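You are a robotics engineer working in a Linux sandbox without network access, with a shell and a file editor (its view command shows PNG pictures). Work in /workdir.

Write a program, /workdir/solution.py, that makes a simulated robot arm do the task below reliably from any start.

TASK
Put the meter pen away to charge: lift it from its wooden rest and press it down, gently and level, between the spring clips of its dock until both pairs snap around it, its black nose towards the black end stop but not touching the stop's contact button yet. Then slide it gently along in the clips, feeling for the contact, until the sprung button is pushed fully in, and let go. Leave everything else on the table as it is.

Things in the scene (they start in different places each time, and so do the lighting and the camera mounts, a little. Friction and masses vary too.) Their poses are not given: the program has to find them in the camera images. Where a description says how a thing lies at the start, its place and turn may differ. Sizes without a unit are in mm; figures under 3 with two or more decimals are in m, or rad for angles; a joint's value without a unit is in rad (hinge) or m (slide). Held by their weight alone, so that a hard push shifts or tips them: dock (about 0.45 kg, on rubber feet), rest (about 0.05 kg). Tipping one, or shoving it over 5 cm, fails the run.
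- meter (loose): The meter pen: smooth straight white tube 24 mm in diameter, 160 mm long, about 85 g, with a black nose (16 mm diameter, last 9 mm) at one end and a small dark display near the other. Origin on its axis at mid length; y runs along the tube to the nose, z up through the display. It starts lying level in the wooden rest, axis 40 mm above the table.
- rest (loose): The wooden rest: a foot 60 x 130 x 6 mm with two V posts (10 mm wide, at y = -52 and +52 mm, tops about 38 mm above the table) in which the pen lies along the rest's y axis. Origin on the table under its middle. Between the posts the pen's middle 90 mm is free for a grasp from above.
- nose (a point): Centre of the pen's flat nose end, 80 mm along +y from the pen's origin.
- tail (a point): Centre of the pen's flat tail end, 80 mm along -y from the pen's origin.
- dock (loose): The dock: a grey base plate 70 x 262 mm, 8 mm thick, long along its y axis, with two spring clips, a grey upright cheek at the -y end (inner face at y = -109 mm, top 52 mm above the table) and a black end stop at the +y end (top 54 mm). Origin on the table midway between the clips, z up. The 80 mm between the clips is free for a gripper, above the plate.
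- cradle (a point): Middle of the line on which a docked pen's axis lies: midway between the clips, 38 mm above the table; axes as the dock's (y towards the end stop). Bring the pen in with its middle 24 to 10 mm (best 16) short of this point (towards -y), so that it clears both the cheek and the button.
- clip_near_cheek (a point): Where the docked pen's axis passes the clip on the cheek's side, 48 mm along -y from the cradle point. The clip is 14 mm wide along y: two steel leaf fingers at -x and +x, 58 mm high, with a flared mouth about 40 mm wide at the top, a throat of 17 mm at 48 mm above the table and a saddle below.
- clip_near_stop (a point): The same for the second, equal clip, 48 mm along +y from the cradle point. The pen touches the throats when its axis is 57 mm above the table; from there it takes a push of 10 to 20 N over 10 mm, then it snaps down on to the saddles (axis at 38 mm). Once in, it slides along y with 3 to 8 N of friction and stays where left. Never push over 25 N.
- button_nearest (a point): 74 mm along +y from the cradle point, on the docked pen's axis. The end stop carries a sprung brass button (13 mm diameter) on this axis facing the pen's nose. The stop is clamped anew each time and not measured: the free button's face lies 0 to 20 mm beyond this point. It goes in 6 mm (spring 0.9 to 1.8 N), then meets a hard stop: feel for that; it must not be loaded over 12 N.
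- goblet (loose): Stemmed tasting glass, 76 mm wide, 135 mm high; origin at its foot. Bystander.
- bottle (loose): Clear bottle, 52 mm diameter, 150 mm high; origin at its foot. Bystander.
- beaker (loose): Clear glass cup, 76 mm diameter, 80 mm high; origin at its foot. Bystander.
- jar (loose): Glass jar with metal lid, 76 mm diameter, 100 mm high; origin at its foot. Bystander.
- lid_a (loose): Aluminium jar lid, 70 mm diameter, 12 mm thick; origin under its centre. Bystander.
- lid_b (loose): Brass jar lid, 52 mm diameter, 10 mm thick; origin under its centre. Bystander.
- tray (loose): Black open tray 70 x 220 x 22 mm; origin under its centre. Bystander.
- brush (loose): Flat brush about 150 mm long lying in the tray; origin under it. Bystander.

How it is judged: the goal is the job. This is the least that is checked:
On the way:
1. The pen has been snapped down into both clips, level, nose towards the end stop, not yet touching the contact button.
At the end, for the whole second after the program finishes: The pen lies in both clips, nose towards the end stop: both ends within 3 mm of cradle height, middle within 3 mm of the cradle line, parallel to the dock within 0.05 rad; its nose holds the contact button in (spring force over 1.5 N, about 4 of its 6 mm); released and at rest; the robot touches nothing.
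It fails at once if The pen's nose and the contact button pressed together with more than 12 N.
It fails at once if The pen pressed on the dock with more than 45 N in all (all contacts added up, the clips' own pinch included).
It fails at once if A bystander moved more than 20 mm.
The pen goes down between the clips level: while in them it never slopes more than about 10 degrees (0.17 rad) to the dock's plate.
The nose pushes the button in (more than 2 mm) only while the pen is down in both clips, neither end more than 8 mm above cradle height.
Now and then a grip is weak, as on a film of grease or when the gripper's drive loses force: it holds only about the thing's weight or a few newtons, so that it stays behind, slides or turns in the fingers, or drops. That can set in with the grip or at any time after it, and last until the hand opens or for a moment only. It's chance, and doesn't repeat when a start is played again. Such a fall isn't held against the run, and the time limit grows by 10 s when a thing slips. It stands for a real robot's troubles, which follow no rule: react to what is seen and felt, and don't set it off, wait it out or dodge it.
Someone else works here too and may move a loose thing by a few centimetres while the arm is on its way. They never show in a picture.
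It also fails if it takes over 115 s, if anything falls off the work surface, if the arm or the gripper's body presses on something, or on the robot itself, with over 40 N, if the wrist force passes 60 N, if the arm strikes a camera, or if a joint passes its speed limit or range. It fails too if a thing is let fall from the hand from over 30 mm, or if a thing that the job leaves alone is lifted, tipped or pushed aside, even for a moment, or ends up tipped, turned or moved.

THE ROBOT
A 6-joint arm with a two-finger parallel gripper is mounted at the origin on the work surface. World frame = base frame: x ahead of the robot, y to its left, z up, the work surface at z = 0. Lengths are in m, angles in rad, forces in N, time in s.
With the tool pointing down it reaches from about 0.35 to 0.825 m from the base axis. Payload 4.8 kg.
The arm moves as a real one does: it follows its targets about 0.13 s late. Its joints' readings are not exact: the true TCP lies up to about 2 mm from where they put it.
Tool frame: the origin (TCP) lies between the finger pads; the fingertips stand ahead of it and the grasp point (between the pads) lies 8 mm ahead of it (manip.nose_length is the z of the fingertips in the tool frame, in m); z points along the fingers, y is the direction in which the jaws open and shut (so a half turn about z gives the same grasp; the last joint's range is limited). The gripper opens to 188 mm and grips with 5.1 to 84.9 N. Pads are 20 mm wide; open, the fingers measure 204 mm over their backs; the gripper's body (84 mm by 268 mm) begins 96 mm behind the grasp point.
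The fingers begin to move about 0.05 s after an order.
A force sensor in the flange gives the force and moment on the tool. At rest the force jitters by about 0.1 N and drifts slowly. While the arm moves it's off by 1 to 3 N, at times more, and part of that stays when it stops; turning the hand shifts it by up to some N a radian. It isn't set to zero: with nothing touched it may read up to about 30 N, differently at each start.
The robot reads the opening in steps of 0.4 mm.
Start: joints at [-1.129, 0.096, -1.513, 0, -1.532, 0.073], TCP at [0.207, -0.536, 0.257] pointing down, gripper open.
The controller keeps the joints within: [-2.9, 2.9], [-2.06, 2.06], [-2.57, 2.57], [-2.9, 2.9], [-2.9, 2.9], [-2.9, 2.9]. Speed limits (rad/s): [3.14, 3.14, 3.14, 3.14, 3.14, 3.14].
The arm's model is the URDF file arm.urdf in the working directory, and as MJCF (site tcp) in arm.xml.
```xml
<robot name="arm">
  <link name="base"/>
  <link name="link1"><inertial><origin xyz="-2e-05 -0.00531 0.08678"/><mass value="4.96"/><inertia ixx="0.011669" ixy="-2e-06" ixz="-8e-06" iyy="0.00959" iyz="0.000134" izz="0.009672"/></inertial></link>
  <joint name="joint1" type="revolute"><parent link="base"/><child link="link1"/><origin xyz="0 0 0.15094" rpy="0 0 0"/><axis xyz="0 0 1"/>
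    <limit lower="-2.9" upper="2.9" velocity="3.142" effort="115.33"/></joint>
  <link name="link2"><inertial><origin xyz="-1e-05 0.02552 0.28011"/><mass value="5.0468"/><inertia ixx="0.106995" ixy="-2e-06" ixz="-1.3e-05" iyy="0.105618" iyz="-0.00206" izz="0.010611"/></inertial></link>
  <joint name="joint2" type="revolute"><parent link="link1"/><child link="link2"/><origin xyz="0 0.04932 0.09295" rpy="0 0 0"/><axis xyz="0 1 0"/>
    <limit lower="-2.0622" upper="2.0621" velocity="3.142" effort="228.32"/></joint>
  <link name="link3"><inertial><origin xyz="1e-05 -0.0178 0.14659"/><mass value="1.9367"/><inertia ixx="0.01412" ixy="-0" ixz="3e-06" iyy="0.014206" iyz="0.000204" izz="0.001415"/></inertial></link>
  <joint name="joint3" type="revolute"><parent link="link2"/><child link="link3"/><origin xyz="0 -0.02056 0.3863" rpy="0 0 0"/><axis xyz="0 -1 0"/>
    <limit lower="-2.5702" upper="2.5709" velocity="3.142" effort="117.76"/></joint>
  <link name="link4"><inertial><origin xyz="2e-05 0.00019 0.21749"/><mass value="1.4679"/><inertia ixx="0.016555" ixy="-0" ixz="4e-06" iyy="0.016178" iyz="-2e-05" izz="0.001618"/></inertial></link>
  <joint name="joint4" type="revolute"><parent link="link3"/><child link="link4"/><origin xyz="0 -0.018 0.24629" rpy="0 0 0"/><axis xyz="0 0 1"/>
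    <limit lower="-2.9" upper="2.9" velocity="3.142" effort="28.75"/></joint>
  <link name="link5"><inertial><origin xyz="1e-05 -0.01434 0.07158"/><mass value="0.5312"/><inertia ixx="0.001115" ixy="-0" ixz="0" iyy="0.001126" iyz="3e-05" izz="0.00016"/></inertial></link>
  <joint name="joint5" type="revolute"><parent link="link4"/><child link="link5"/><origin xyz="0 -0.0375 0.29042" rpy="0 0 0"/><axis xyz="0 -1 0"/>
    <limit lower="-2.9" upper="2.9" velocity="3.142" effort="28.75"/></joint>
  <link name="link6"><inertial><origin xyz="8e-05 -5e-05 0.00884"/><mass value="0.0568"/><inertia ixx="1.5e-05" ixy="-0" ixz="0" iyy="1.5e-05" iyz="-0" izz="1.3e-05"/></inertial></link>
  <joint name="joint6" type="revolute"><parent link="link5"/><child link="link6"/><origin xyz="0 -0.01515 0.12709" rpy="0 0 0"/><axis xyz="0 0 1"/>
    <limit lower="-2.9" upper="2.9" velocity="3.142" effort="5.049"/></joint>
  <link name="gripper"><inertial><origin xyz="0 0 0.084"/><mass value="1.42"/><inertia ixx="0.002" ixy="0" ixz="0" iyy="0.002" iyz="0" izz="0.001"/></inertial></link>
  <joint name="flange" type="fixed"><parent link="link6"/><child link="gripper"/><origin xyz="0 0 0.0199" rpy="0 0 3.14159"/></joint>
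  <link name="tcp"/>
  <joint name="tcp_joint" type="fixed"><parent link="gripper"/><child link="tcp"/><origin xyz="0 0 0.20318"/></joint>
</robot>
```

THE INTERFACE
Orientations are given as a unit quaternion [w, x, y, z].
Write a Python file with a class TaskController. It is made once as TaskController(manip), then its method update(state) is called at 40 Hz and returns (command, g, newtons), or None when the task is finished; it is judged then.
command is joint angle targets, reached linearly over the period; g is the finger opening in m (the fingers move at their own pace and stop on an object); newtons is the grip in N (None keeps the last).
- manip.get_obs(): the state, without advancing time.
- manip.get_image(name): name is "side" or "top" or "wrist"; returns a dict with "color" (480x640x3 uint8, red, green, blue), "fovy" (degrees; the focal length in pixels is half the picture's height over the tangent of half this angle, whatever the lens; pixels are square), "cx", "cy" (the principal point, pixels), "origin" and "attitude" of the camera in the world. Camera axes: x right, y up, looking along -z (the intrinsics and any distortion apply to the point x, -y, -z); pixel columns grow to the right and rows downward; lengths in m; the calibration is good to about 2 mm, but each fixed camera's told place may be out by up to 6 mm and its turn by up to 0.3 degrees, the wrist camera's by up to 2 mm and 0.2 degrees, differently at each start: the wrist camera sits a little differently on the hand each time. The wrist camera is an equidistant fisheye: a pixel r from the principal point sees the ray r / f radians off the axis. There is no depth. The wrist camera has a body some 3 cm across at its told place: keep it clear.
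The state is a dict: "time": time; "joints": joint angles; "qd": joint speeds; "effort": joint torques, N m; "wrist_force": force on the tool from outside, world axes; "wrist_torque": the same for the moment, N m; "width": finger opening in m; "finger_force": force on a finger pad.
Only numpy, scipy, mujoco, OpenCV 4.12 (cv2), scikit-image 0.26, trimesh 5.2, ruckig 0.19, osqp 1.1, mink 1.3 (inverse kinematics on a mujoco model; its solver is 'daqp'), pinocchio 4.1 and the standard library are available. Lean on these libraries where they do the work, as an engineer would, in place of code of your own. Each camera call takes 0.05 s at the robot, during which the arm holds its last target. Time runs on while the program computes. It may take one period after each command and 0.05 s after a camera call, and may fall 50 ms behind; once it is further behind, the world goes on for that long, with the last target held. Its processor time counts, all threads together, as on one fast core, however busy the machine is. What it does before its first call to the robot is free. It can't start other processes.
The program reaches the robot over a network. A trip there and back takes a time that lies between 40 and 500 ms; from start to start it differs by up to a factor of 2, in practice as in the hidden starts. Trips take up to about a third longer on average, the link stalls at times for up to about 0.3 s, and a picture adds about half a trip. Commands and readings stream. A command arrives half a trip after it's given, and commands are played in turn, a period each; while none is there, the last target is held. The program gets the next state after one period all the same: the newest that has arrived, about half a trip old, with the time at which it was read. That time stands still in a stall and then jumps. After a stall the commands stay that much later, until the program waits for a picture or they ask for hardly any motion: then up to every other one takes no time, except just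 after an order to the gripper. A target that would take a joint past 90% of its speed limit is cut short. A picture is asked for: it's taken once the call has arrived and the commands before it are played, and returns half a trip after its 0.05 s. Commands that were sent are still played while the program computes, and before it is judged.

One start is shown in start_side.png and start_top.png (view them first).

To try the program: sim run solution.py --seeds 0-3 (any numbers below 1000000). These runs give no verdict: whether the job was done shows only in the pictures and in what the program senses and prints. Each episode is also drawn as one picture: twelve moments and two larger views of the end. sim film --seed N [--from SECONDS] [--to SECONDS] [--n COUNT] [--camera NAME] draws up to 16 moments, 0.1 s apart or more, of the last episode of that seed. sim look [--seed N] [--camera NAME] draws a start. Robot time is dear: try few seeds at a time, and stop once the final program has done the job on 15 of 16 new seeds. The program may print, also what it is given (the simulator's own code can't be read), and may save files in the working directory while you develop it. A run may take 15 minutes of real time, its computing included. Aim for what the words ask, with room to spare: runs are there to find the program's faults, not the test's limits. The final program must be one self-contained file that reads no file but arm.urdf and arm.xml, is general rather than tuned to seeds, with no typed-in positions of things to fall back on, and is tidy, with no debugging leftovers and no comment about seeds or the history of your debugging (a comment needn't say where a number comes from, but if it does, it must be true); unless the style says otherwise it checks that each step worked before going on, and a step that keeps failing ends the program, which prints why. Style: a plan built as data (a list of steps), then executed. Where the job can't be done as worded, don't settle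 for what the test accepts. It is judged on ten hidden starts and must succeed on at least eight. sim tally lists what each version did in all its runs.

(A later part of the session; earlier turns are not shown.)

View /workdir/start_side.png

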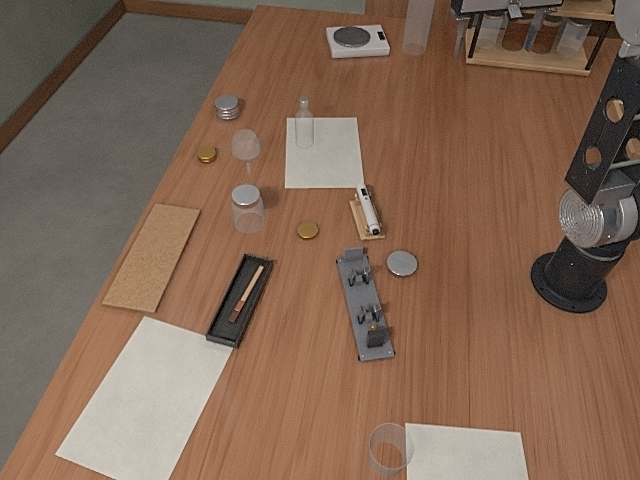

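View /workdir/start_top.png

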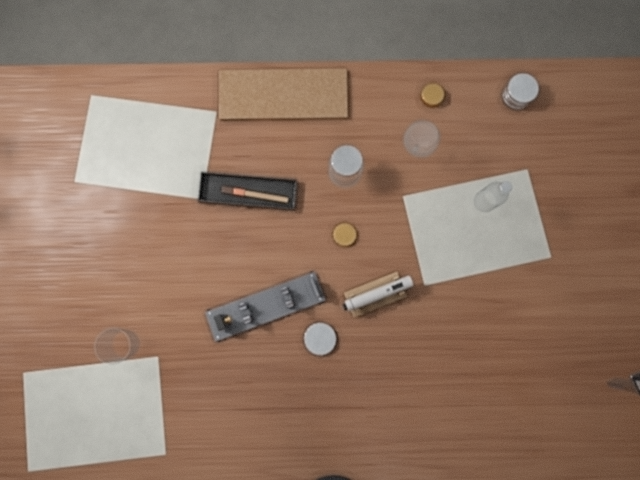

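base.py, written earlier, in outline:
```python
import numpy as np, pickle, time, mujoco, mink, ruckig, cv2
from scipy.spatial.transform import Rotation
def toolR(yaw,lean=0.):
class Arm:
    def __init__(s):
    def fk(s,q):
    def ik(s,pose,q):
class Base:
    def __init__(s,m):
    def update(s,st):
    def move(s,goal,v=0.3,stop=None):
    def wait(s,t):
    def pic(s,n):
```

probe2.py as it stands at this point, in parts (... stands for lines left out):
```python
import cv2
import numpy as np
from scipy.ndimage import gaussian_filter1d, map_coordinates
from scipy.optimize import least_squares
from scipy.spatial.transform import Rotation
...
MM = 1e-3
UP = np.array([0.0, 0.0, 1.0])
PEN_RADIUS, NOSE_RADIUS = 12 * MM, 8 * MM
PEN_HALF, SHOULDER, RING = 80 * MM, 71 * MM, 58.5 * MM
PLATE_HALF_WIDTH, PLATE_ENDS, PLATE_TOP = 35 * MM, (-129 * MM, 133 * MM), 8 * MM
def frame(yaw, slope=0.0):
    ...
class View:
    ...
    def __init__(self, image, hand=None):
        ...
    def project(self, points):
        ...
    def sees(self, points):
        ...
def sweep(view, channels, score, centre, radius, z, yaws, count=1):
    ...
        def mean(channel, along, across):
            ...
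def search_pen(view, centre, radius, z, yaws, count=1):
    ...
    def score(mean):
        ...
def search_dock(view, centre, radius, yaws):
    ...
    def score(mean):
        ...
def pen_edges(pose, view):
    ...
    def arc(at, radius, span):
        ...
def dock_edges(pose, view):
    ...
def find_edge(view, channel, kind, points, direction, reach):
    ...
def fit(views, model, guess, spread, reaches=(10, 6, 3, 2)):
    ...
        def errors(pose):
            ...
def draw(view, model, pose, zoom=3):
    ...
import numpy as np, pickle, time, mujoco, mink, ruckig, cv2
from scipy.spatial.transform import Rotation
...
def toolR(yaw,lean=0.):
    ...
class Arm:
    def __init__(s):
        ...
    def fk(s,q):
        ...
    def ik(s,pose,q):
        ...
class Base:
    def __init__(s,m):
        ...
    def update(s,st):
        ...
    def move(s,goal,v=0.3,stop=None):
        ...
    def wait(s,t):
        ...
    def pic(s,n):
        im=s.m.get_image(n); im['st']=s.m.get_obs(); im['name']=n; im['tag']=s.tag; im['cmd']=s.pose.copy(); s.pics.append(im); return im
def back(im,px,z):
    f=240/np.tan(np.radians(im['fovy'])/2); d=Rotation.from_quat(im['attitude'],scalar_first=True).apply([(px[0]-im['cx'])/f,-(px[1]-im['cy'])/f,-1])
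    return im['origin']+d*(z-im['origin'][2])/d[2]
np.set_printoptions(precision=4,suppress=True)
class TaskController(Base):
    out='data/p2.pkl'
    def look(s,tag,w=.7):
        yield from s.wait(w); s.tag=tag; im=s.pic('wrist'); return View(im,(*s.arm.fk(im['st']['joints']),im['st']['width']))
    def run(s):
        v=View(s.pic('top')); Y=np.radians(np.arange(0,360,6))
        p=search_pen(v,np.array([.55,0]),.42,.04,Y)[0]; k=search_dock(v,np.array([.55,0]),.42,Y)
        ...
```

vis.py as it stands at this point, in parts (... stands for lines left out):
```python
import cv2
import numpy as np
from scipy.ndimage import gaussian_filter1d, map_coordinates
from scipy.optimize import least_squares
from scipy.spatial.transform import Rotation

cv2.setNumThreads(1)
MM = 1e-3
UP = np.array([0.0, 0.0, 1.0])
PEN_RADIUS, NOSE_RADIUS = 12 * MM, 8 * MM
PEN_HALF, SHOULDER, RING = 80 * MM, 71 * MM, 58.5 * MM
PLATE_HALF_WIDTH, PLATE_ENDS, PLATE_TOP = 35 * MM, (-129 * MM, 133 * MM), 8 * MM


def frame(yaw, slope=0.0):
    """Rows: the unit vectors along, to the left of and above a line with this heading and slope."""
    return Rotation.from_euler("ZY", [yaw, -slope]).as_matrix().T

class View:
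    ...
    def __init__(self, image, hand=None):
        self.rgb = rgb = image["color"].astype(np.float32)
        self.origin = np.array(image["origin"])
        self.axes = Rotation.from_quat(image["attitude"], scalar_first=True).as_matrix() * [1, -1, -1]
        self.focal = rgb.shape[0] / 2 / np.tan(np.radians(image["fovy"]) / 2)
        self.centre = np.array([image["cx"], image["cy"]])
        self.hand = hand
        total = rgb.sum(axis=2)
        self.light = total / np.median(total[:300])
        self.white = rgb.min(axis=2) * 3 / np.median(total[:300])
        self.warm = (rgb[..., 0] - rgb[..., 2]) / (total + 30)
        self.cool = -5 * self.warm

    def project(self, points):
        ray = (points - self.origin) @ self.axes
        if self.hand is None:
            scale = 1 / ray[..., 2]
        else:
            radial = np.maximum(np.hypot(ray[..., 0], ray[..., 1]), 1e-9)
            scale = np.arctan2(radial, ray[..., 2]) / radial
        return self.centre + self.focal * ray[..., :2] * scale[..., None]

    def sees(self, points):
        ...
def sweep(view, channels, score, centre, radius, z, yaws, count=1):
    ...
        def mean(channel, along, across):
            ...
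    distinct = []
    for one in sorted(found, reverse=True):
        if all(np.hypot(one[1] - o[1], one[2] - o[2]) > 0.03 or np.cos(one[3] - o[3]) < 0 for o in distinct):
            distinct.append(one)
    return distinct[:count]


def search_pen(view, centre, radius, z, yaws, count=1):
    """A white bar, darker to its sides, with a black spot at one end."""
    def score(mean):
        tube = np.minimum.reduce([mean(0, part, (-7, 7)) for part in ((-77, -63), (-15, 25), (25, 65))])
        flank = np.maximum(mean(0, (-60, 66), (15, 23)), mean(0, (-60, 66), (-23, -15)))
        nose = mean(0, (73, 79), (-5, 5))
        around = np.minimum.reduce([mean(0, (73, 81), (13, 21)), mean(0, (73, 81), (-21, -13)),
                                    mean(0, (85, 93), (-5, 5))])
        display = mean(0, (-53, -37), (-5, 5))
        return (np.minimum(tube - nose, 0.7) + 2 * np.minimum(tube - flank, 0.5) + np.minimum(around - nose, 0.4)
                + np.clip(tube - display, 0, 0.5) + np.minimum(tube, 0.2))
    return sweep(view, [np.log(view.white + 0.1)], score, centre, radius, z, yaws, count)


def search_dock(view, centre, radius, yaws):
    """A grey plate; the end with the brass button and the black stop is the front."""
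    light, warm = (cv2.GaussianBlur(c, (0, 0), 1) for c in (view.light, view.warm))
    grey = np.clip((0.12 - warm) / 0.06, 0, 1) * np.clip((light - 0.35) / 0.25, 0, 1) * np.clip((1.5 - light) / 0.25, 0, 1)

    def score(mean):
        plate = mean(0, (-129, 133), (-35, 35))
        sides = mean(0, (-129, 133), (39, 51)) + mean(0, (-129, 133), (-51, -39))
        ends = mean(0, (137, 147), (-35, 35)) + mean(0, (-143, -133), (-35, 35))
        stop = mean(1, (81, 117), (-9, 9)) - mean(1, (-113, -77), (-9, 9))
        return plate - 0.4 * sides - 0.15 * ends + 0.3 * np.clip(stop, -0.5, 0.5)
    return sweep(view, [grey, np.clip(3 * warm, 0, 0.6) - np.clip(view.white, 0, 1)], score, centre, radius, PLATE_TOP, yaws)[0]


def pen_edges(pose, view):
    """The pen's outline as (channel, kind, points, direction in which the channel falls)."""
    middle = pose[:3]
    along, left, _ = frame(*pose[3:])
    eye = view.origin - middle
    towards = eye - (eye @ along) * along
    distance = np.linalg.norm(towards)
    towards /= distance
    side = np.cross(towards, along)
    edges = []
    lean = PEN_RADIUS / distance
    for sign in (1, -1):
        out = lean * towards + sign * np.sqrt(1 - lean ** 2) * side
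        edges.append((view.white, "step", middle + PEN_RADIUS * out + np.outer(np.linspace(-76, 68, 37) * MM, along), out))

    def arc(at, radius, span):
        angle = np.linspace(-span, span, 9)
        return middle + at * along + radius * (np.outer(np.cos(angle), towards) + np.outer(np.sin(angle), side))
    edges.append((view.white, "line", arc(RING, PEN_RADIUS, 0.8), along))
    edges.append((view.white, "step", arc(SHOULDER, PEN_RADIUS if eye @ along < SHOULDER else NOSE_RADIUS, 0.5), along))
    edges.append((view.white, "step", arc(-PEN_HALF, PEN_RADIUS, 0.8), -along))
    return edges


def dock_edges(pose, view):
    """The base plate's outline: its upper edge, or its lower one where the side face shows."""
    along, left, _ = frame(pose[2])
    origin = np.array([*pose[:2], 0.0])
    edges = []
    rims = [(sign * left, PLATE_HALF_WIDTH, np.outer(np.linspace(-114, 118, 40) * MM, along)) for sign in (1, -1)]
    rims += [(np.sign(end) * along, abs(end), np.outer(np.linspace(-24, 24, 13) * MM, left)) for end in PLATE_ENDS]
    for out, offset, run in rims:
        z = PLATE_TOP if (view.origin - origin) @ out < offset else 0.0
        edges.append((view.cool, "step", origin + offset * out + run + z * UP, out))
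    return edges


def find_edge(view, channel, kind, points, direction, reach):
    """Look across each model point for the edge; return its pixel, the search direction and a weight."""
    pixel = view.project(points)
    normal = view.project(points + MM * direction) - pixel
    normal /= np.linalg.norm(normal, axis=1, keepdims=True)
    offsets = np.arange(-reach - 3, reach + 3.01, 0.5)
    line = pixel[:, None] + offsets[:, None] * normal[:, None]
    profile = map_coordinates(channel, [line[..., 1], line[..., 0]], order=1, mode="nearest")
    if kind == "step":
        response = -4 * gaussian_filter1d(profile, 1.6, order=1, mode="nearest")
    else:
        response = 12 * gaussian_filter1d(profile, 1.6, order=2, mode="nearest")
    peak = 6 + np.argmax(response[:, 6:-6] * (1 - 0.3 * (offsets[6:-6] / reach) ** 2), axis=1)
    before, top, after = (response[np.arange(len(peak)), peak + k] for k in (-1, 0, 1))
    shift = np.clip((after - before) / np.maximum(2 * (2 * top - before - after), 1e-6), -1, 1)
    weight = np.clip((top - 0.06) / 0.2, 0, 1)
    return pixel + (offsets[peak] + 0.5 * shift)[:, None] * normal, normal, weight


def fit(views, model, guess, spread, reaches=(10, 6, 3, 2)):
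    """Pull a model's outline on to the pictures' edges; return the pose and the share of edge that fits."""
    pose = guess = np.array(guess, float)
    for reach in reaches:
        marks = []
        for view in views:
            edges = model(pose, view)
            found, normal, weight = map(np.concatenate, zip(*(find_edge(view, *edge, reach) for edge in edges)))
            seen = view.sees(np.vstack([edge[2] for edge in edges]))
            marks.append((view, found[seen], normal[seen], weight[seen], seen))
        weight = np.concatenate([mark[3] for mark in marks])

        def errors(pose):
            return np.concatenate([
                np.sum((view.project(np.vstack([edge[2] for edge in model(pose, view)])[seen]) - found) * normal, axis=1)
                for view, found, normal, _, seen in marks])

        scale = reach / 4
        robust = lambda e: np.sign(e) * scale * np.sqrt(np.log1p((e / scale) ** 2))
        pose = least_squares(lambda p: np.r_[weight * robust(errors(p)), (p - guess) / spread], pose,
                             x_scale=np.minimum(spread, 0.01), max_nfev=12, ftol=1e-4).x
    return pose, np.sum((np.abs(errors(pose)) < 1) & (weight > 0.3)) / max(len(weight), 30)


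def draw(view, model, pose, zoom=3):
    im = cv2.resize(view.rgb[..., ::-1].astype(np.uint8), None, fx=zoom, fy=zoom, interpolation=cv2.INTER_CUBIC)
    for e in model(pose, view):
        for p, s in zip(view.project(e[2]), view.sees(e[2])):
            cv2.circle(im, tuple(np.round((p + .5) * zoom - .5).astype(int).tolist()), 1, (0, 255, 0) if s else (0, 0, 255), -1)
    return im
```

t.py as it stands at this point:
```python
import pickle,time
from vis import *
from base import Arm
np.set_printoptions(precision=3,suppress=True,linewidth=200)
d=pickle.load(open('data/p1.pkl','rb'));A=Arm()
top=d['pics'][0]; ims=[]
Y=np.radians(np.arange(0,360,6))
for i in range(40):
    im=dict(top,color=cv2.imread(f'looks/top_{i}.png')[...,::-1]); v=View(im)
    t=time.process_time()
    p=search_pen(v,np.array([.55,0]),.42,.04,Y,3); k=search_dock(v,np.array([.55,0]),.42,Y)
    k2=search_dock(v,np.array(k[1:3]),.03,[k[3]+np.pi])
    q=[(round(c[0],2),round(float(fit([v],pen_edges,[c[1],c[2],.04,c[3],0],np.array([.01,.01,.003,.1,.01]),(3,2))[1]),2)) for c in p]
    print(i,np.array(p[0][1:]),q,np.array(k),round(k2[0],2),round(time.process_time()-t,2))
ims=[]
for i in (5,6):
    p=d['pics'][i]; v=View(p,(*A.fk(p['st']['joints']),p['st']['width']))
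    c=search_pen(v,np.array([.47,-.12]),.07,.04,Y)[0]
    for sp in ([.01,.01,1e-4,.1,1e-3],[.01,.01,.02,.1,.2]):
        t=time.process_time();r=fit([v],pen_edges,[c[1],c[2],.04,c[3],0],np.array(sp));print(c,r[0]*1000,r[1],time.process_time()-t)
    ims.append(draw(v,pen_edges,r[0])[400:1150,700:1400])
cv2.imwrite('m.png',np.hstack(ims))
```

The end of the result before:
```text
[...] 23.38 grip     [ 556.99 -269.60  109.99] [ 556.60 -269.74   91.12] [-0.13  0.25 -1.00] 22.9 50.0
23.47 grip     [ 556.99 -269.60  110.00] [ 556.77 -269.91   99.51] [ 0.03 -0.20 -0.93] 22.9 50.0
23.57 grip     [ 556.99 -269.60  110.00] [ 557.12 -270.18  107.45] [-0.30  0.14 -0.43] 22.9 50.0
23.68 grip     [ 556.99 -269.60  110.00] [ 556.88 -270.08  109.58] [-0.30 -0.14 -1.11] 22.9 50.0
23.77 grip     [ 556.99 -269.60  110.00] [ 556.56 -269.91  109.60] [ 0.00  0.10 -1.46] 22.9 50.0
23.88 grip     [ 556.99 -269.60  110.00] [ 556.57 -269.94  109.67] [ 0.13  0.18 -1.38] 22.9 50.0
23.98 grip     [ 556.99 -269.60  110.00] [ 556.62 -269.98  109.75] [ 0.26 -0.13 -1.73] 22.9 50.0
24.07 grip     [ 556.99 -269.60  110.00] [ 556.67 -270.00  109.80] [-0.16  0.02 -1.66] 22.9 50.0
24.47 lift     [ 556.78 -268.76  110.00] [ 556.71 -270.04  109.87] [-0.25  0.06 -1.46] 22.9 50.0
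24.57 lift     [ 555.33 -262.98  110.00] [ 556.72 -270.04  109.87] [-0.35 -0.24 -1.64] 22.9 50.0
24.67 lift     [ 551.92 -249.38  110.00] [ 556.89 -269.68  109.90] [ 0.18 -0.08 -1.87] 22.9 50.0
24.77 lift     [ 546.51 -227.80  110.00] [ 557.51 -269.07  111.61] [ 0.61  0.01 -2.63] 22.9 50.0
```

```bash
cd /workdir; cat > t.py <<'E'
import pickle,time,mujoco
from vis import *
from base import Arm
np.set_printoptions(precision=2,suppress=True,linewidth=220,floatmode='fixed')
d=pickle.load(open('data/p2.pkl','rb'));A=Arm();L=d['log']
i0=[i for i,l in enumerate(L) if l['tag']=='press'][0];f0=L[i0]['wrist_force'];t0=L[i0]['wrist_torque'];e0=L[i0]['effort']
D=mujoco.MjData(A.model)
for k in range(i0,len(L)-10,24):
    l=L[k]; D.qpos[:]=l['joints']; mujoco.mj_forward(A.model,D); jp=np.zeros((3,6));jr=jp.copy(); mujoco.mj_jacBody(A.model,D,jp,jr,A.model.body('gripper').id)
    tau=jp.T@(l['wrist_force']-f0)+jr.T@(l['wrist_torque']-t0)
    print(f"{l['time']:.1f}",(L[k-12]['qc']-l['joints'])*1000,-tau,l['effort']-D.qfrc_bias)
print(L[i0]['joints'])
V={p['tag']:View(p,(*A.fk(p['st']['joints']),p['st']['width'])) for p in d['pics'] if p['name']=='wrist'}
dk=L[0]['dk'];F=frame(dk[2])
for t in ('dock0','dock1','dock2','dock3','over','low','pressed','slid','stop','open','end'):
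    g=dk.copy()
    if t in('stop','open','end'): g[1:]=np.array(search_dock(V[t],dk[:2],.03,dk[2]+np.arange(-.1,.1,.02))[2:]); g[0]=search_dock(V[t],dk[:2],.03,dk[2]+np.arange(-.1,.1,.02))[1]
    r,q=fit([V[t]],dock_edges,g,np.array([.01,.01,.1]));print(t,F[:2,:2]@(r[:2]-dk[:2])*1000,(r[2]-dk[2])*1000,q)
def plan(v,z,u0,u1,st=.0002,w=.04):
    U,W=np.meshgrid(np.arange(u0,u1,st),np.arange(w,-w,-st));P=np.array([*dk[:2],z])+U[...,None]*F[0]+W[...,None]*F[1]
    im=cv2.remap(v.rgb,v.project(P).astype(np.float32),None,cv2.INTER_CUBIC).clip(0,255).astype(np.uint8)
    for u in np.arange(-130,141,10):
        x=int((u/1000-u0)/st); cv2.line(im,(x,0),(x,15),(0,255,0)); cv2.putText(im,str(u),(x-10,28),0,.35,(0,255,0))
    return im
cv2.imwrite('m.png',np.vstack([plan(V['dock1'],.038,-.14,.14),plan(V['dock2'],.052,-.14,.14),plan(V['pressed'],.038,-.14,.14),plan(V['open'],.038,-.12,.16)[:,:1400]])[...,::-1])
E
python t.py
```

View /workdir/m.png

```text
28.6 [ 0.06  0.10 -0.07 -0.03 -0.08 -0.06] [-0.00 -0.00 -0.00 -0.00 -0.00 -0.00] [-3.96  9.50 -5.24 -1.05  0.90 -0.14]
29.4 [ 0.06 -0.16  0.01 -0.04  0.04  0.02] [-0.13  0.19 -0.20 -0.02  0.01  0.00] [-3.69  9.28 -5.22 -1.13  0.98 -0.13]
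30.0 [ 0.05  0.06 -0.07 -0.11  0.13  0.10] [-0.04  0.17 -0.15  0.01  0.01  0.01] [-3.45  9.30 -5.22 -1.24  0.96 -0.10]
30.6 [ 0.05  0.07 -0.06  0.44  0.13  0.17] [-0.22  0.15 -0.32 -0.03 -0.06 -0.00] [-3.19  9.30 -5.21 -0.77  0.96 -0.01]
31.2 [ 0.07  0.79 -1.09  0.61  2.09  0.79] [-0.03  2.96 -2.25  0.21  0.91  0.01] [-3.00 11.88 -7.02 -0.35  2.02  0.14]
31.8 [ 0.18  1.68 -2.75  0.76  2.43  1.49] [ 0.01  5.87 -4.76  0.38  1.17  0.00] [-2.99 14.30 -9.38 -0.34  2.16  0.15]
32.4 [ 0.34  1.35 -2.18  0.56  1.66 -1.15] [-0.15  4.44 -3.72  0.18  0.85 -0.03] [-3.01 13.22 -8.46 -0.33  1.90  0.12]
33.0 [ 0.32 -0.16  0.32  0.33 -0.36 -0.98] [-0.20  1.05 -0.84  0.00  0.25 -0.00] [-2.47 10.09 -5.75 -0.21  1.24 -0.09]
33.6 [ 0.32 -0.19  0.49  0.16  0.24  0.28] [-0.20 -0.76  1.09 -0.10  0.29  0.02] [-1.15  8.46 -4.06  0.05  1.27 -0.09]
34.2 [ 0.33  0.16 -0.10  0.08  0.34  2.26] [-0.06 -1.14  1.62 -0.12  0.41  0.01] [ 0.09  8.29 -3.78  0.11  1.38  0.15]
34.8 [ 0.30  0.82 -1.17  0.21  1.77  3.19] [-0.16  2.40 -1.09  0.05  1.34  0.03] [ 0.81 11.44 -6.17  0.17  2.42  0.18]
35.7 [ 2.27  0.58 -1.40 -0.25  1.69  3.54] [ 0.19  2.33 -1.09  0.34  1.23  0.07] [ 4.53 10.47 -6.70 -0.18  2.40  0.22]
36.3 [ 8.01  0.02 -1.74 -0.99  0.93  3.96] [ 0.16  3.36 -2.30  0.47  1.06  0.13] [ 4.51  8.54 -7.05 -0.49  2.21  0.30]
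36.9 [10.36 -0.59 -1.76  3.85  0.75  3.32] [ 1.53  3.13 -2.18  1.15  1.01  0.06] [ 5.96  6.59 -6.99  0.17  2.14  0.22]
37.5 [10.97 -1.10 -1.62  8.51 -0.10  2.91] [ 2.02  2.67 -1.96  1.43  0.79  0.03] [ 6.73  5.28 -6.88  0.50  1.82  0.14]
38.4 [10.94 -1.09 -1.63  8.56 -0.10  2.82] [ 2.11  2.71 -1.99  1.46  0.80  0.03] [ 7.02  5.27 -6.90  0.45  1.84  0.22]
39.0 [10.99 -1.35 -1.88  8.17 -0.11  2.85] [ 2.04  2.49 -1.75  1.39  0.78  0.02] [ 6.72  4.40 -7.41  0.30  1.84  0.15]
39.6 [11.15 -1.54 -1.95  8.43 -0.14  2.81] [ 2.40  3.11 -2.59  1.63  0.66  0.02] [ 6.96  3.61 -7.27  0.36  1.86  0.18]
40.2 [11.68 -1.77 -2.08  8.94 -0.13  3.16] [ 2.34  3.31 -2.61  1.65  0.74 -0.00] [ 7.16  2.95 -7.32  0.66  1.84  0.15]
40.8 [11.79 -1.96 -2.22  8.89 -0.12  3.18] [ 2.37  3.33 -2.72  1.65  0.71 -0.01] [ 7.13  2.23 -7.52  0.65  1.88  0.14]
41.4 [11.84 -2.16 -2.33  9.25 -0.10  2.81] [ 2.58  3.56 -2.85  1.78  0.75 -0.01] [ 7.28  1.56 -7.63  0.71  1.88  0.17]
42.0 [12.02 -2.34 -2.42  9.72 -0.10  2.73] [ 2.74  3.63 -2.90  1.88  0.77 -0.01] [ 7.52  0.91 -7.77  0.85  1.88  0.12]
42.6 [11.95 -2.50 -2.61  9.27 -0.06  2.49] [ 2.61  3.58 -2.81  1.80  0.81 -0.00] [ 7.35  0.31 -8.15  0.68  1.87  0.12]
43.2 [11.92 -2.69 -2.80  9.01 -0.01  1.92] [ 2.53  3.53 -2.67  1.77  0.90 -0.00] [ 7.31 -0.23 -7.72  0.59  1.87  0.15]
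43.8 [12.13 -2.79 -2.72  9.94 -0.07  0.81] [ 2.90  3.92 -3.30  2.00  0.74  0.00] [ 7.60 -0.78 -8.11  0.86  1.89  0.12]
44.4 [12.18 -2.92 -2.78 10.15 -0.05 -0.22] [ 2.84  4.13 -3.43  2.01  0.79 -0.00] [ 7.56 -1.19 -8.20  0.95  1.89  0.12]
45.0 [12.68 -3.05 -2.80 11.02 -0.01 -0.63] [ 3.75  4.07 -3.35  2.48  0.84  0.00] [ 8.45 -1.64 -8.23  1.18  1.85  0.14]
45.6 [12.72 -3.19 -2.92 11.15  0.08 -0.69] [ 3.65  3.85 -3.00  2.41  0.97  0.00] [ 8.38 -2.02 -8.61  1.27  1.87  0.14]
46.2 [12.71 -3.27 -2.84 11.20 -0.70 -1.49] [ 3.65  4.17 -3.47  2.50  0.79  0.00] [ 8.54 -2.37 -8.28  1.21  1.60  0.12]
46.8 [12.77 -3.35 -2.89 11.25 -0.61 -1.74] [ 3.79  4.42 -3.64  2.52  0.89 -0.01] [ 8.51 -2.68 -8.31  1.32  1.60  0.11]
47.4 [13.01 -3.41 -2.88 11.88 -0.59 -1.84] [ 4.10  4.46 -3.62  2.70  0.95  0.00] [ 8.78 -2.94 -8.35  1.47  1.58  0.14]
48.0 [12.69 -3.54 -2.91 11.50 -1.34 -2.43] [ 3.50  4.07 -3.94  2.41  0.33 -0.01] [ 8.31 -3.12 -8.43  1.39  1.40  0.13]
48.6 [12.40 -3.67 -2.99 10.76 -2.32 -4.17] [ 3.24  3.24 -3.20  2.17  0.12 -0.01] [ 7.88 -3.29 -8.68  1.20  1.11  0.15]
49.2 [12.58 -3.66 -2.92 11.10 -2.47 -5.22] [ 3.41  3.74 -4.02  2.31 -0.08 -0.04] [ 8.08 -3.43 -8.38  1.27  0.94  0.13]
49.8 [12.25 -3.74 -2.99  9.85 -3.33 -5.08] [ 3.06  3.37 -3.61  2.12 -0.16 -0.01] [ 7.73 -3.52 -8.58  0.84  0.77  0.14]
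50.4 [12.07 -3.80 -3.06  9.59 -3.39 -5.16] [ 3.02  3.13 -3.56  2.03 -0.29 -0.03] [ 7.53 -3.57 -8.78  0.79  0.81  0.13]
51.0 [12.23 -3.75 -2.93 10.03 -3.46 -5.15] [ 3.10  3.47 -4.12  2.17 -0.42 -0.02] [ 7.73 -3.57 -8.44  0.94  0.82  0.12]
51.6 [12.19 -3.76 -2.99  9.81 -3.42 -5.11] [ 2.88  2.96 -3.44  2.02 -0.32 -0.02] [ 7.60 -3.53 -8.63  0.85  0.80  0.10]
52.2 [12.04 -3.76 -3.02  9.52 -3.41 -5.15] [ 2.78  2.74 -3.09  1.92 -0.26 -0.02] [ 7.46 -3.46 -8.76  0.76  0.77  0.13]
52.8 [12.21 -3.67 -2.86 10.22 -3.46 -5.20] [ 2.95  3.17 -3.63  2.07 -0.34 -0.03] [ 7.67 -3.31 -8.33  1.01  0.77  0.13]
53.4 [12.11 -3.65 -2.87  9.95 -3.43 -5.15] [ 2.74  3.10 -3.40  1.96 -0.24 -0.02] [ 7.50 -3.17 -8.46  0.92  0.74  0.12]
54.0 [11.50 -3.63 -2.86  9.89 -3.42 -5.81] [ 2.80  2.98 -3.37  1.95 -0.27 -0.02] [ 7.47 -3.04 -8.47  0.89  0.80  0.09]
54.9 [ 1.37 -3.61 -0.45  0.86 -3.62 -3.02] [-0.06  0.44 -0.50  0.04 -0.06 -0.00] [  4.48 -10.24  -6.31   0.44  -0.62  -0.16]
55.8 [-0.16  0.01  0.26  0.84 -0.08 -0.06] [-0.29  0.44 -0.61 -0.01 -0.12  0.01] [ 4.21 -9.61 -5.68  0.40 -0.91 -0.14]
56.4 [-0.14 -1.02  3.41  0.72 -2.36 -0.13] [ 0.02  0.34 -0.45  0.06 -0.09  0.00] [ 3.85 -9.52  5.59  0.96 -0.99 -0.14]
57.0 [-0.12 -0.15  0.47 -0.04 -0.02 -0.00] [-0.25  0.53 -0.57 -0.01 -0.05  0.00] [ 3.37 -9.36  5.80  0.93 -0.94 -0.16]
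[ 0.33 -0.31 -2.26 -0.01 -0.94 -1.55]
dock0 [0.33 0.14] -0.20181437993516127 1.0
dock1 [0.04 0.19] -0.7203696669475512 1.0
dock2 [-4.84 -0.20] -0.2930321949918824 0.9746835443037974
dock3 [0.10 0.19] -0.8817441496429268 0.9565217391304348
over [-0.00 -0.00] 0.0006694583685185052 0.6265060240963856
low [-0.27 -0.21] -1.0783740131445896 0.6857142857142857
pressed [-0.47 -0.50] -0.7675762101406747 0.7166666666666667
slid [-0.49 -0.14] -1.8017329513586589 0.75
stop [13.12 -2.13] -1.604779691390057 0.7222222222222222
open [13.10 -1.86] -3.4371789032359157 0.8
end [13.47 -1.86] 1.9567750849882604 0.9130434782608695
```

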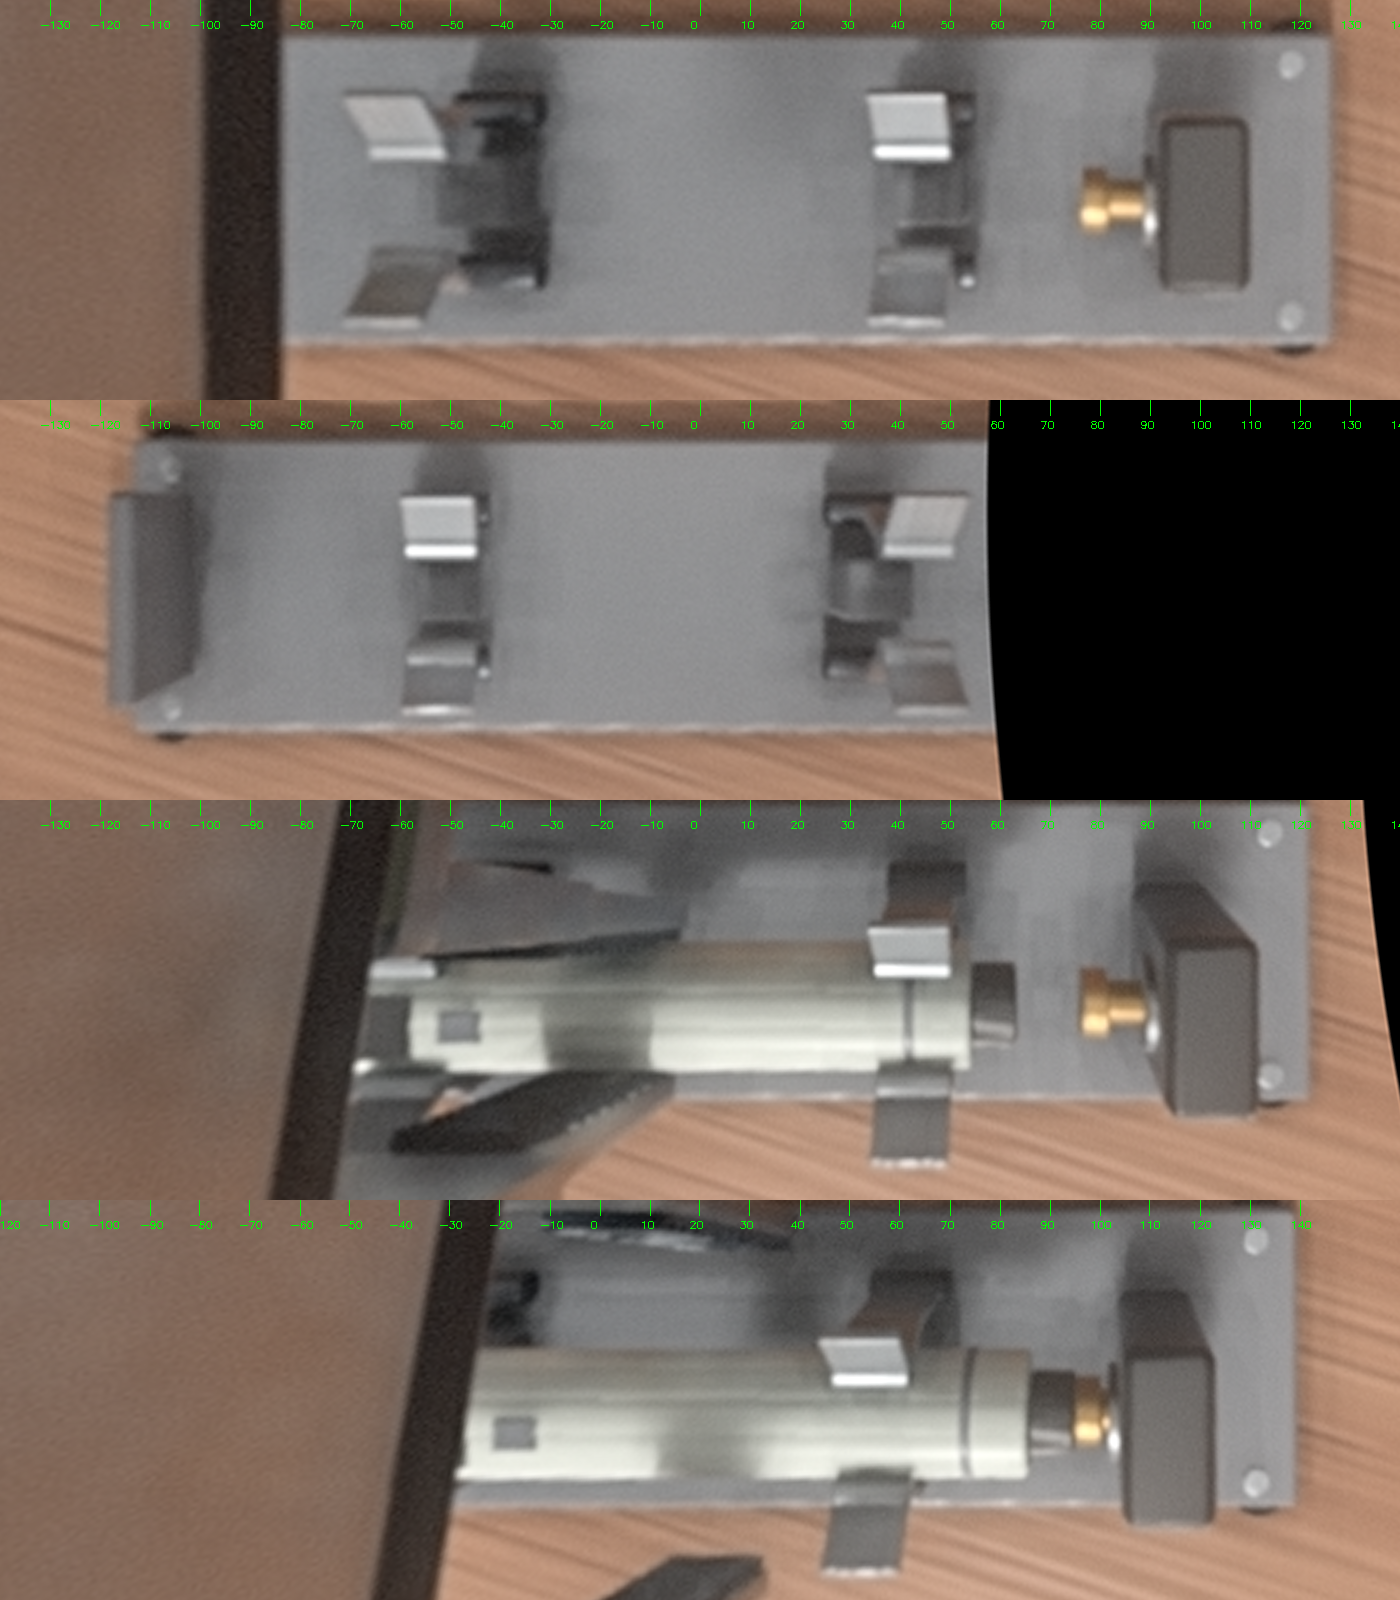

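```bash
cd /workdir; cat > t.py <<'E'
import pickle,time,mujoco
from vis import *
from base import Arm
d=pickle.load(open('data/p2.pkl','rb'));A=Arm();L=d['log']
V={p['tag']:View(p,(*A.fk(p['st']['joints']),p['st']['width'])) for p in d['pics'] if p['name']=='wrist'}
rows=[]
for t in ('pen0','grip','low','pressed'):
    v=V[t]; c=(slice(90,360),slice(290,410))
    g=lambda a:np.dstack([a]*3)
    rows.append(np.vstack([v.rgb[c],g(v.cool[c]*150+180)]))
cv2.imwrite('m.png',cv2.resize(np.hstack(rows).clip(0,255).astype(np.uint8)[...,::-1],None,fx=3.5,fy=3.5,interpolation=cv2.INTER_CUBIC))
E
python t.py
```

View /workdir/m.png

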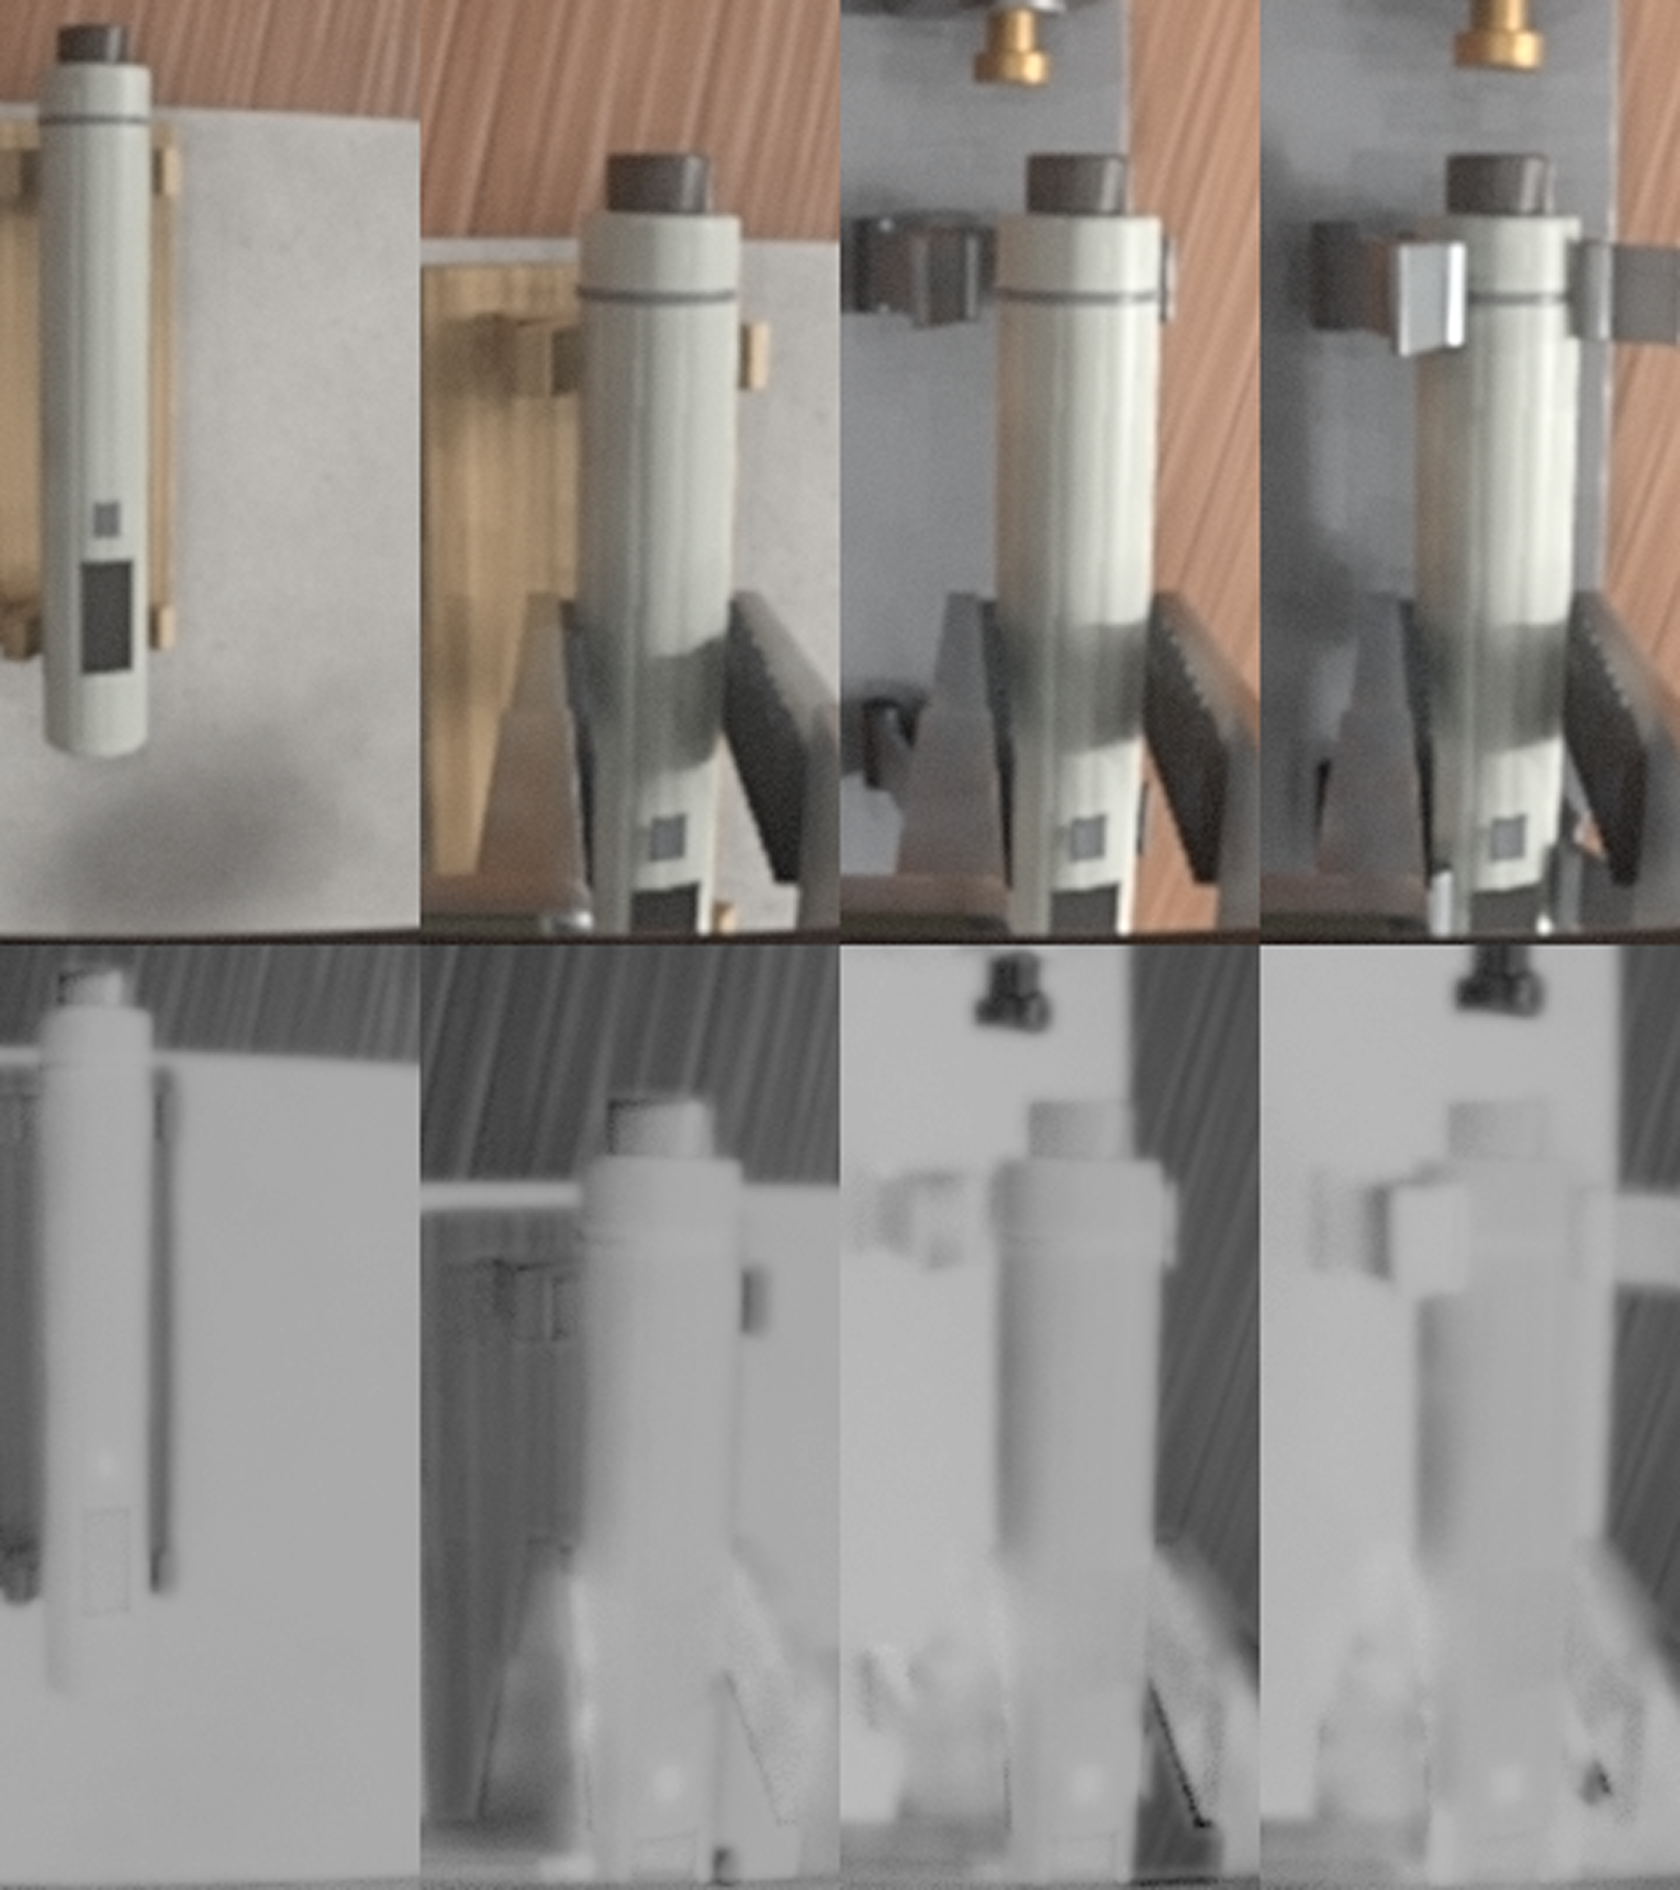

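```bash
cd /workdir; python - <<'E'
s=open('vis.py').read()
s=s.replace("PEN_HALF, SHOULDER, RING = 80 * MM, 71 * MM, 58.5 * MM","PEN_HALF, SHOULDER, RING, DISPLAY = 80 * MM, 71 * MM, 58.5 * MM, -33 * MM")
s=s.replace("(-129 * MM, 133 * MM)","(-125 * MM, 137 * MM)")
a=s.index("        total = rgb.sum"); b=s.index("    def project")
s=s[:a]+"""        total = rgb.sum(axis=2)
        self.light = total / np.median(total[:300])
        self.shade = np.log(self.light + 0.15)
        self.warm = (rgb[..., 0] - rgb[..., 2]) / (total + 30)

"""+s[b:]
a=s.index("def search_pen"); b=s.index("def fit(")
s=s[:a]+'''def search_pen(view, centre, radius, z, yaws, count=1):
    """A white bar on a darker or more coloured ground, with a black spot at one end and a display."""
    def score(mean):
        parts = ((-77, -63), (-15, 25), (25, 65))
        tube, pale = (np.minimum.reduce([mean(c, part, (-7, 7)) for part in parts]) for c in (0, 1))
        flank = np.maximum(mean(1, (-60, 66), (15, 23)), mean(1, (-60, 66), (-23, -15)))
        nose = mean(0, (73, 79), (-5, 5))
        around = np.minimum.reduce([mean(0, (73, 81), (13, 21)), mean(0, (73, 81), (-21, -13)),
                                    mean(0, (85, 93), (-5, 5))])
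        display = mean(0, (-53, -37), (-5, 5))
        return (np.minimum(tube - nose, 0.6) + np.minimum(around - nose, 0.4) + np.clip(tube - display, 0, 0.6)
                + 1.5 * np.minimum(pale - flank, 0.5) + 2 * np.minimum(pale, 0.1))
    pale = view.shade - 3 * np.clip(view.warm - 0.04, 0, 1)
    return sweep(view, [view.shade, pale], score, centre, radius, z, yaws, count)


def search_dock(view, centre, radius, yaws):
    """A grey plate; the end with the brass button and the black stop is the front."""
    light, warm = (cv2.GaussianBlur(c, (0, 0), 1) for c in (view.light, view.warm))
    grey = np.clip((0.12 - warm) / 0.06, 0, 1) * np.clip((light - 0.35) / 0.25, 0, 1) * np.clip((1.6 - light) / 0.25, 0, 1)

    def score(mean):
        plate = mean(0, (-125, 137), (-35, 35))
        sides = mean(0, (-125, 137), (39, 51)) + mean(0, (-125, 137), (-51, -39))
        ends = mean(0, (141, 149), (-35, 35)) + mean(0, (-137, -129), (-35, 35))
        stop = mean(1, (85, 121), (-9, 9)) - mean(1, (-109, -73), (-9, 9))
        return plate - 0.4 * sides - 0.15 * ends + 0.3 * np.clip(stop, -0.5, 0.5)
    return sweep(view, [grey, np.clip(5 * warm, 0, 1) - np.clip(light, 0, 1)], score, centre, radius, PLATE_TOP, yaws)[0]


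def pen_edges(pose, view):
    """The pen's outline and markings, each as (kind of edge, points, direction across it)."""
    middle = pose[:3]
    along = frame(*pose[3:])[0]
    eye = view.origin - middle
    towards = eye - (eye @ along) * along
    distance = np.linalg.norm(towards)
    towards /= distance
    side = np.cross(towards, along)

    def flank(sign, radius, start, stop, count):
        out = radius / distance * towards + sign * np.sqrt(1 - (radius / distance) ** 2) * side
        return middle + radius * out + np.outer(np.linspace(start, stop, count) * MM, along), out

    def arc(at, radius, span):
        angle = np.linspace(-span, span, 9)
        return middle + at * along + radius * (np.outer(np.cos(angle), towards) + np.outer(np.sin(angle), side))

    edges = [("any", *flank(sign, PEN_RADIUS, -76, 68, 37)) for sign in (1, -1)]
    edges += [("lighter", *flank(sign, NOSE_RADIUS, 73.5, 78, 4)) for sign in (1, -1)]
    return edges + [
        ("darker", arc(SHOULDER, PEN_RADIUS if eye @ along < SHOULDER else NOSE_RADIUS, 0.5), along),
        ("line", arc(RING, PEN_RADIUS, 0.7), along),
        ("darker", arc(DISPLAY, PEN_RADIUS, 0.3), -along),
        ("any", arc(-PEN_HALF, PEN_RADIUS, 0.8), -along)]


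def dock_edges(pose, view):
    """The base plate's sides and front: the upper edge, or the lower one where the side face shows."""
    along, left, _ = frame(pose[2])
    origin = np.array([*pose[:2], 0.0])
    rims = [(sign * left, PLATE_HALF_WIDTH, np.outer(np.linspace(-110, 120, 40) * MM, along)) for sign in (1, -1)]
    rims.append((along, PLATE_ENDS[1], np.outer(np.linspace(-26, 26, 20) * MM, left)))
    return [("warmer", origin + offset * out + run + ((view.origin - origin) @ out < offset) * PLATE_TOP * UP, out)
            for out, offset, run in rims]


def find_edge(view, kind, points, direction, reach):
    """Look across each model point for the edge; return its pixel, the search direction and a weight."""
    pixel = view.project(points)
    normal = view.project(points + MM * direction) - pixel
    normal /= np.linalg.norm(normal, axis=1, keepdims=True)
    offsets = np.arange(-reach - 3, reach + 3.01, 0.5)
    line = pixel[:, None] + offsets[:, None] * normal[:, None]

    def slope(channel, order=1):
        profile = map_coordinates(channel, [line[..., 1], line[..., 0]], order=1, mode="nearest")
        return gaussian_filter1d(profile, 1.6, order=order, mode="nearest")

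    response = {"darker": lambda: -4 * slope(view.shade),
                "lighter": lambda: 4 * slope(view.shade),
                "line": lambda: 12 * slope(view.shade, 2),
                "warmer": lambda: 20 * slope(view.warm),
                "any": lambda: np.hypot(6 * slope(view.shade), 20 * slope(view.warm))}[kind]()
    peak = 6 + np.argmax(response[:, 6:-6] * (1 - 0.3 * (offsets[6:-6] / reach) ** 2), axis=1)
    before, top, after = (response[np.arange(len(peak)), peak + k] for k in (-1, 0, 1))
    shift = np.clip((after - before) / np.maximum(2 * (2 * top - before - after), 1e-6), -1, 1)
    weight = np.clip((top - 0.06) / 0.2, 0, 1)
    return pixel + (offsets[peak] + 0.5 * shift)[:, None] * normal, normal, weight


'''+s[b:]
s=s.replace("edge[2] for edge","edge[1] for edge").replace("view.project(e[2]), view.sees(e[2])","view.project(e[1]), view.sees(e[1])")
open('vis.py','w').write(s)
E
cat > t.py <<'E'
import pickle,time,vis
from vis import *
from base import Arm
np.set_printoptions(precision=2,suppress=True,linewidth=220,floatmode='fixed')
A=Arm();Y=np.radians(np.arange(0,360,6))
def views(f):
    d=pickle.load(open(f,'rb')); return {(p['tag'] or i):View(p,(*A.fk(p['st']['joints']),p['st']['width'])) for i,p in enumerate(d['pics']) if p['name']=='wrist'},d
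V,d=views('data/p2.pkl');V1,d1=views('data/p1.pkl')
for v,c in((V['pen0'],[.557,-.27]),(V['pen1'],[.557,-.27]),(V1[5],[.47,-.12])): print(np.array(search_pen(v,np.array(c),.1,.04,Y,3)))
def model(p,v):
    vis.RING,vis.DISPLAY,vis.PEN_HALF,vis.PEN_RADIUS,vis.NOSE_RADIUS=p[5:]; return pen_edges(p[:5],v)
for vs,g in(([V[t] for t in('pen0','pen1','pen2','pen3')],[.557,-.2696,.04,1.7785,0]),([V1[5],V1[6]],[.4717,-.125,.04,1.374,0])):
  for sz in (.01,):
    r,q=fit(vs,model,g+[.0585,-.033,.08,.012,.008],np.array([.01,.01,sz,.1,sz*10,.01,.01,.01,.01,.01]),(6,4,3,2,2));print(r*1000,q)
    r,q=fit(vs,model,g+[.0585,-.033,.08,.012,.008],np.array([.01,.01,sz,.1,sz*10,.01,.01,1e-5,1e-5,1e-5]),(6,4,3,2,2));print(r*1000,q)
E
python t.py
```

```text
[[ 1.56  0.56 -0.27  1.78]
 [ 1.47  0.58 -0.36  2.83]
 [ 1.15  0.59 -0.25  2.41]]
[[ 2.07  0.56 -0.27  1.78]
 [ 1.19  0.56 -0.36  4.50]
 [ 1.15  0.64 -0.34  2.83]]
[[ 2.55  0.47 -0.13  1.36]
 [ 1.21  0.46 -0.14  4.61]
 [ 1.07  0.52 -0.19  0.21]]
[ 557.32 -269.80   40.08 1780.02    3.48   59.31  -33.88   79.52   12.00    7.67] 0.8958333333333334
[ 557.37 -269.72   39.88 1779.44    6.36   59.27  -34.02   80.00   12.00    8.00] 0.8755760368663594
[ 471.29 -124.84   42.91 1377.58   11.55   58.78  -33.78   79.83   11.57    6.98] 0.9764150943396226
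[ 472.69 -125.65   36.46 1357.49  -70.08   58.24  -35.65   80.00   12.00    8.00] 0.9245283018867925
```

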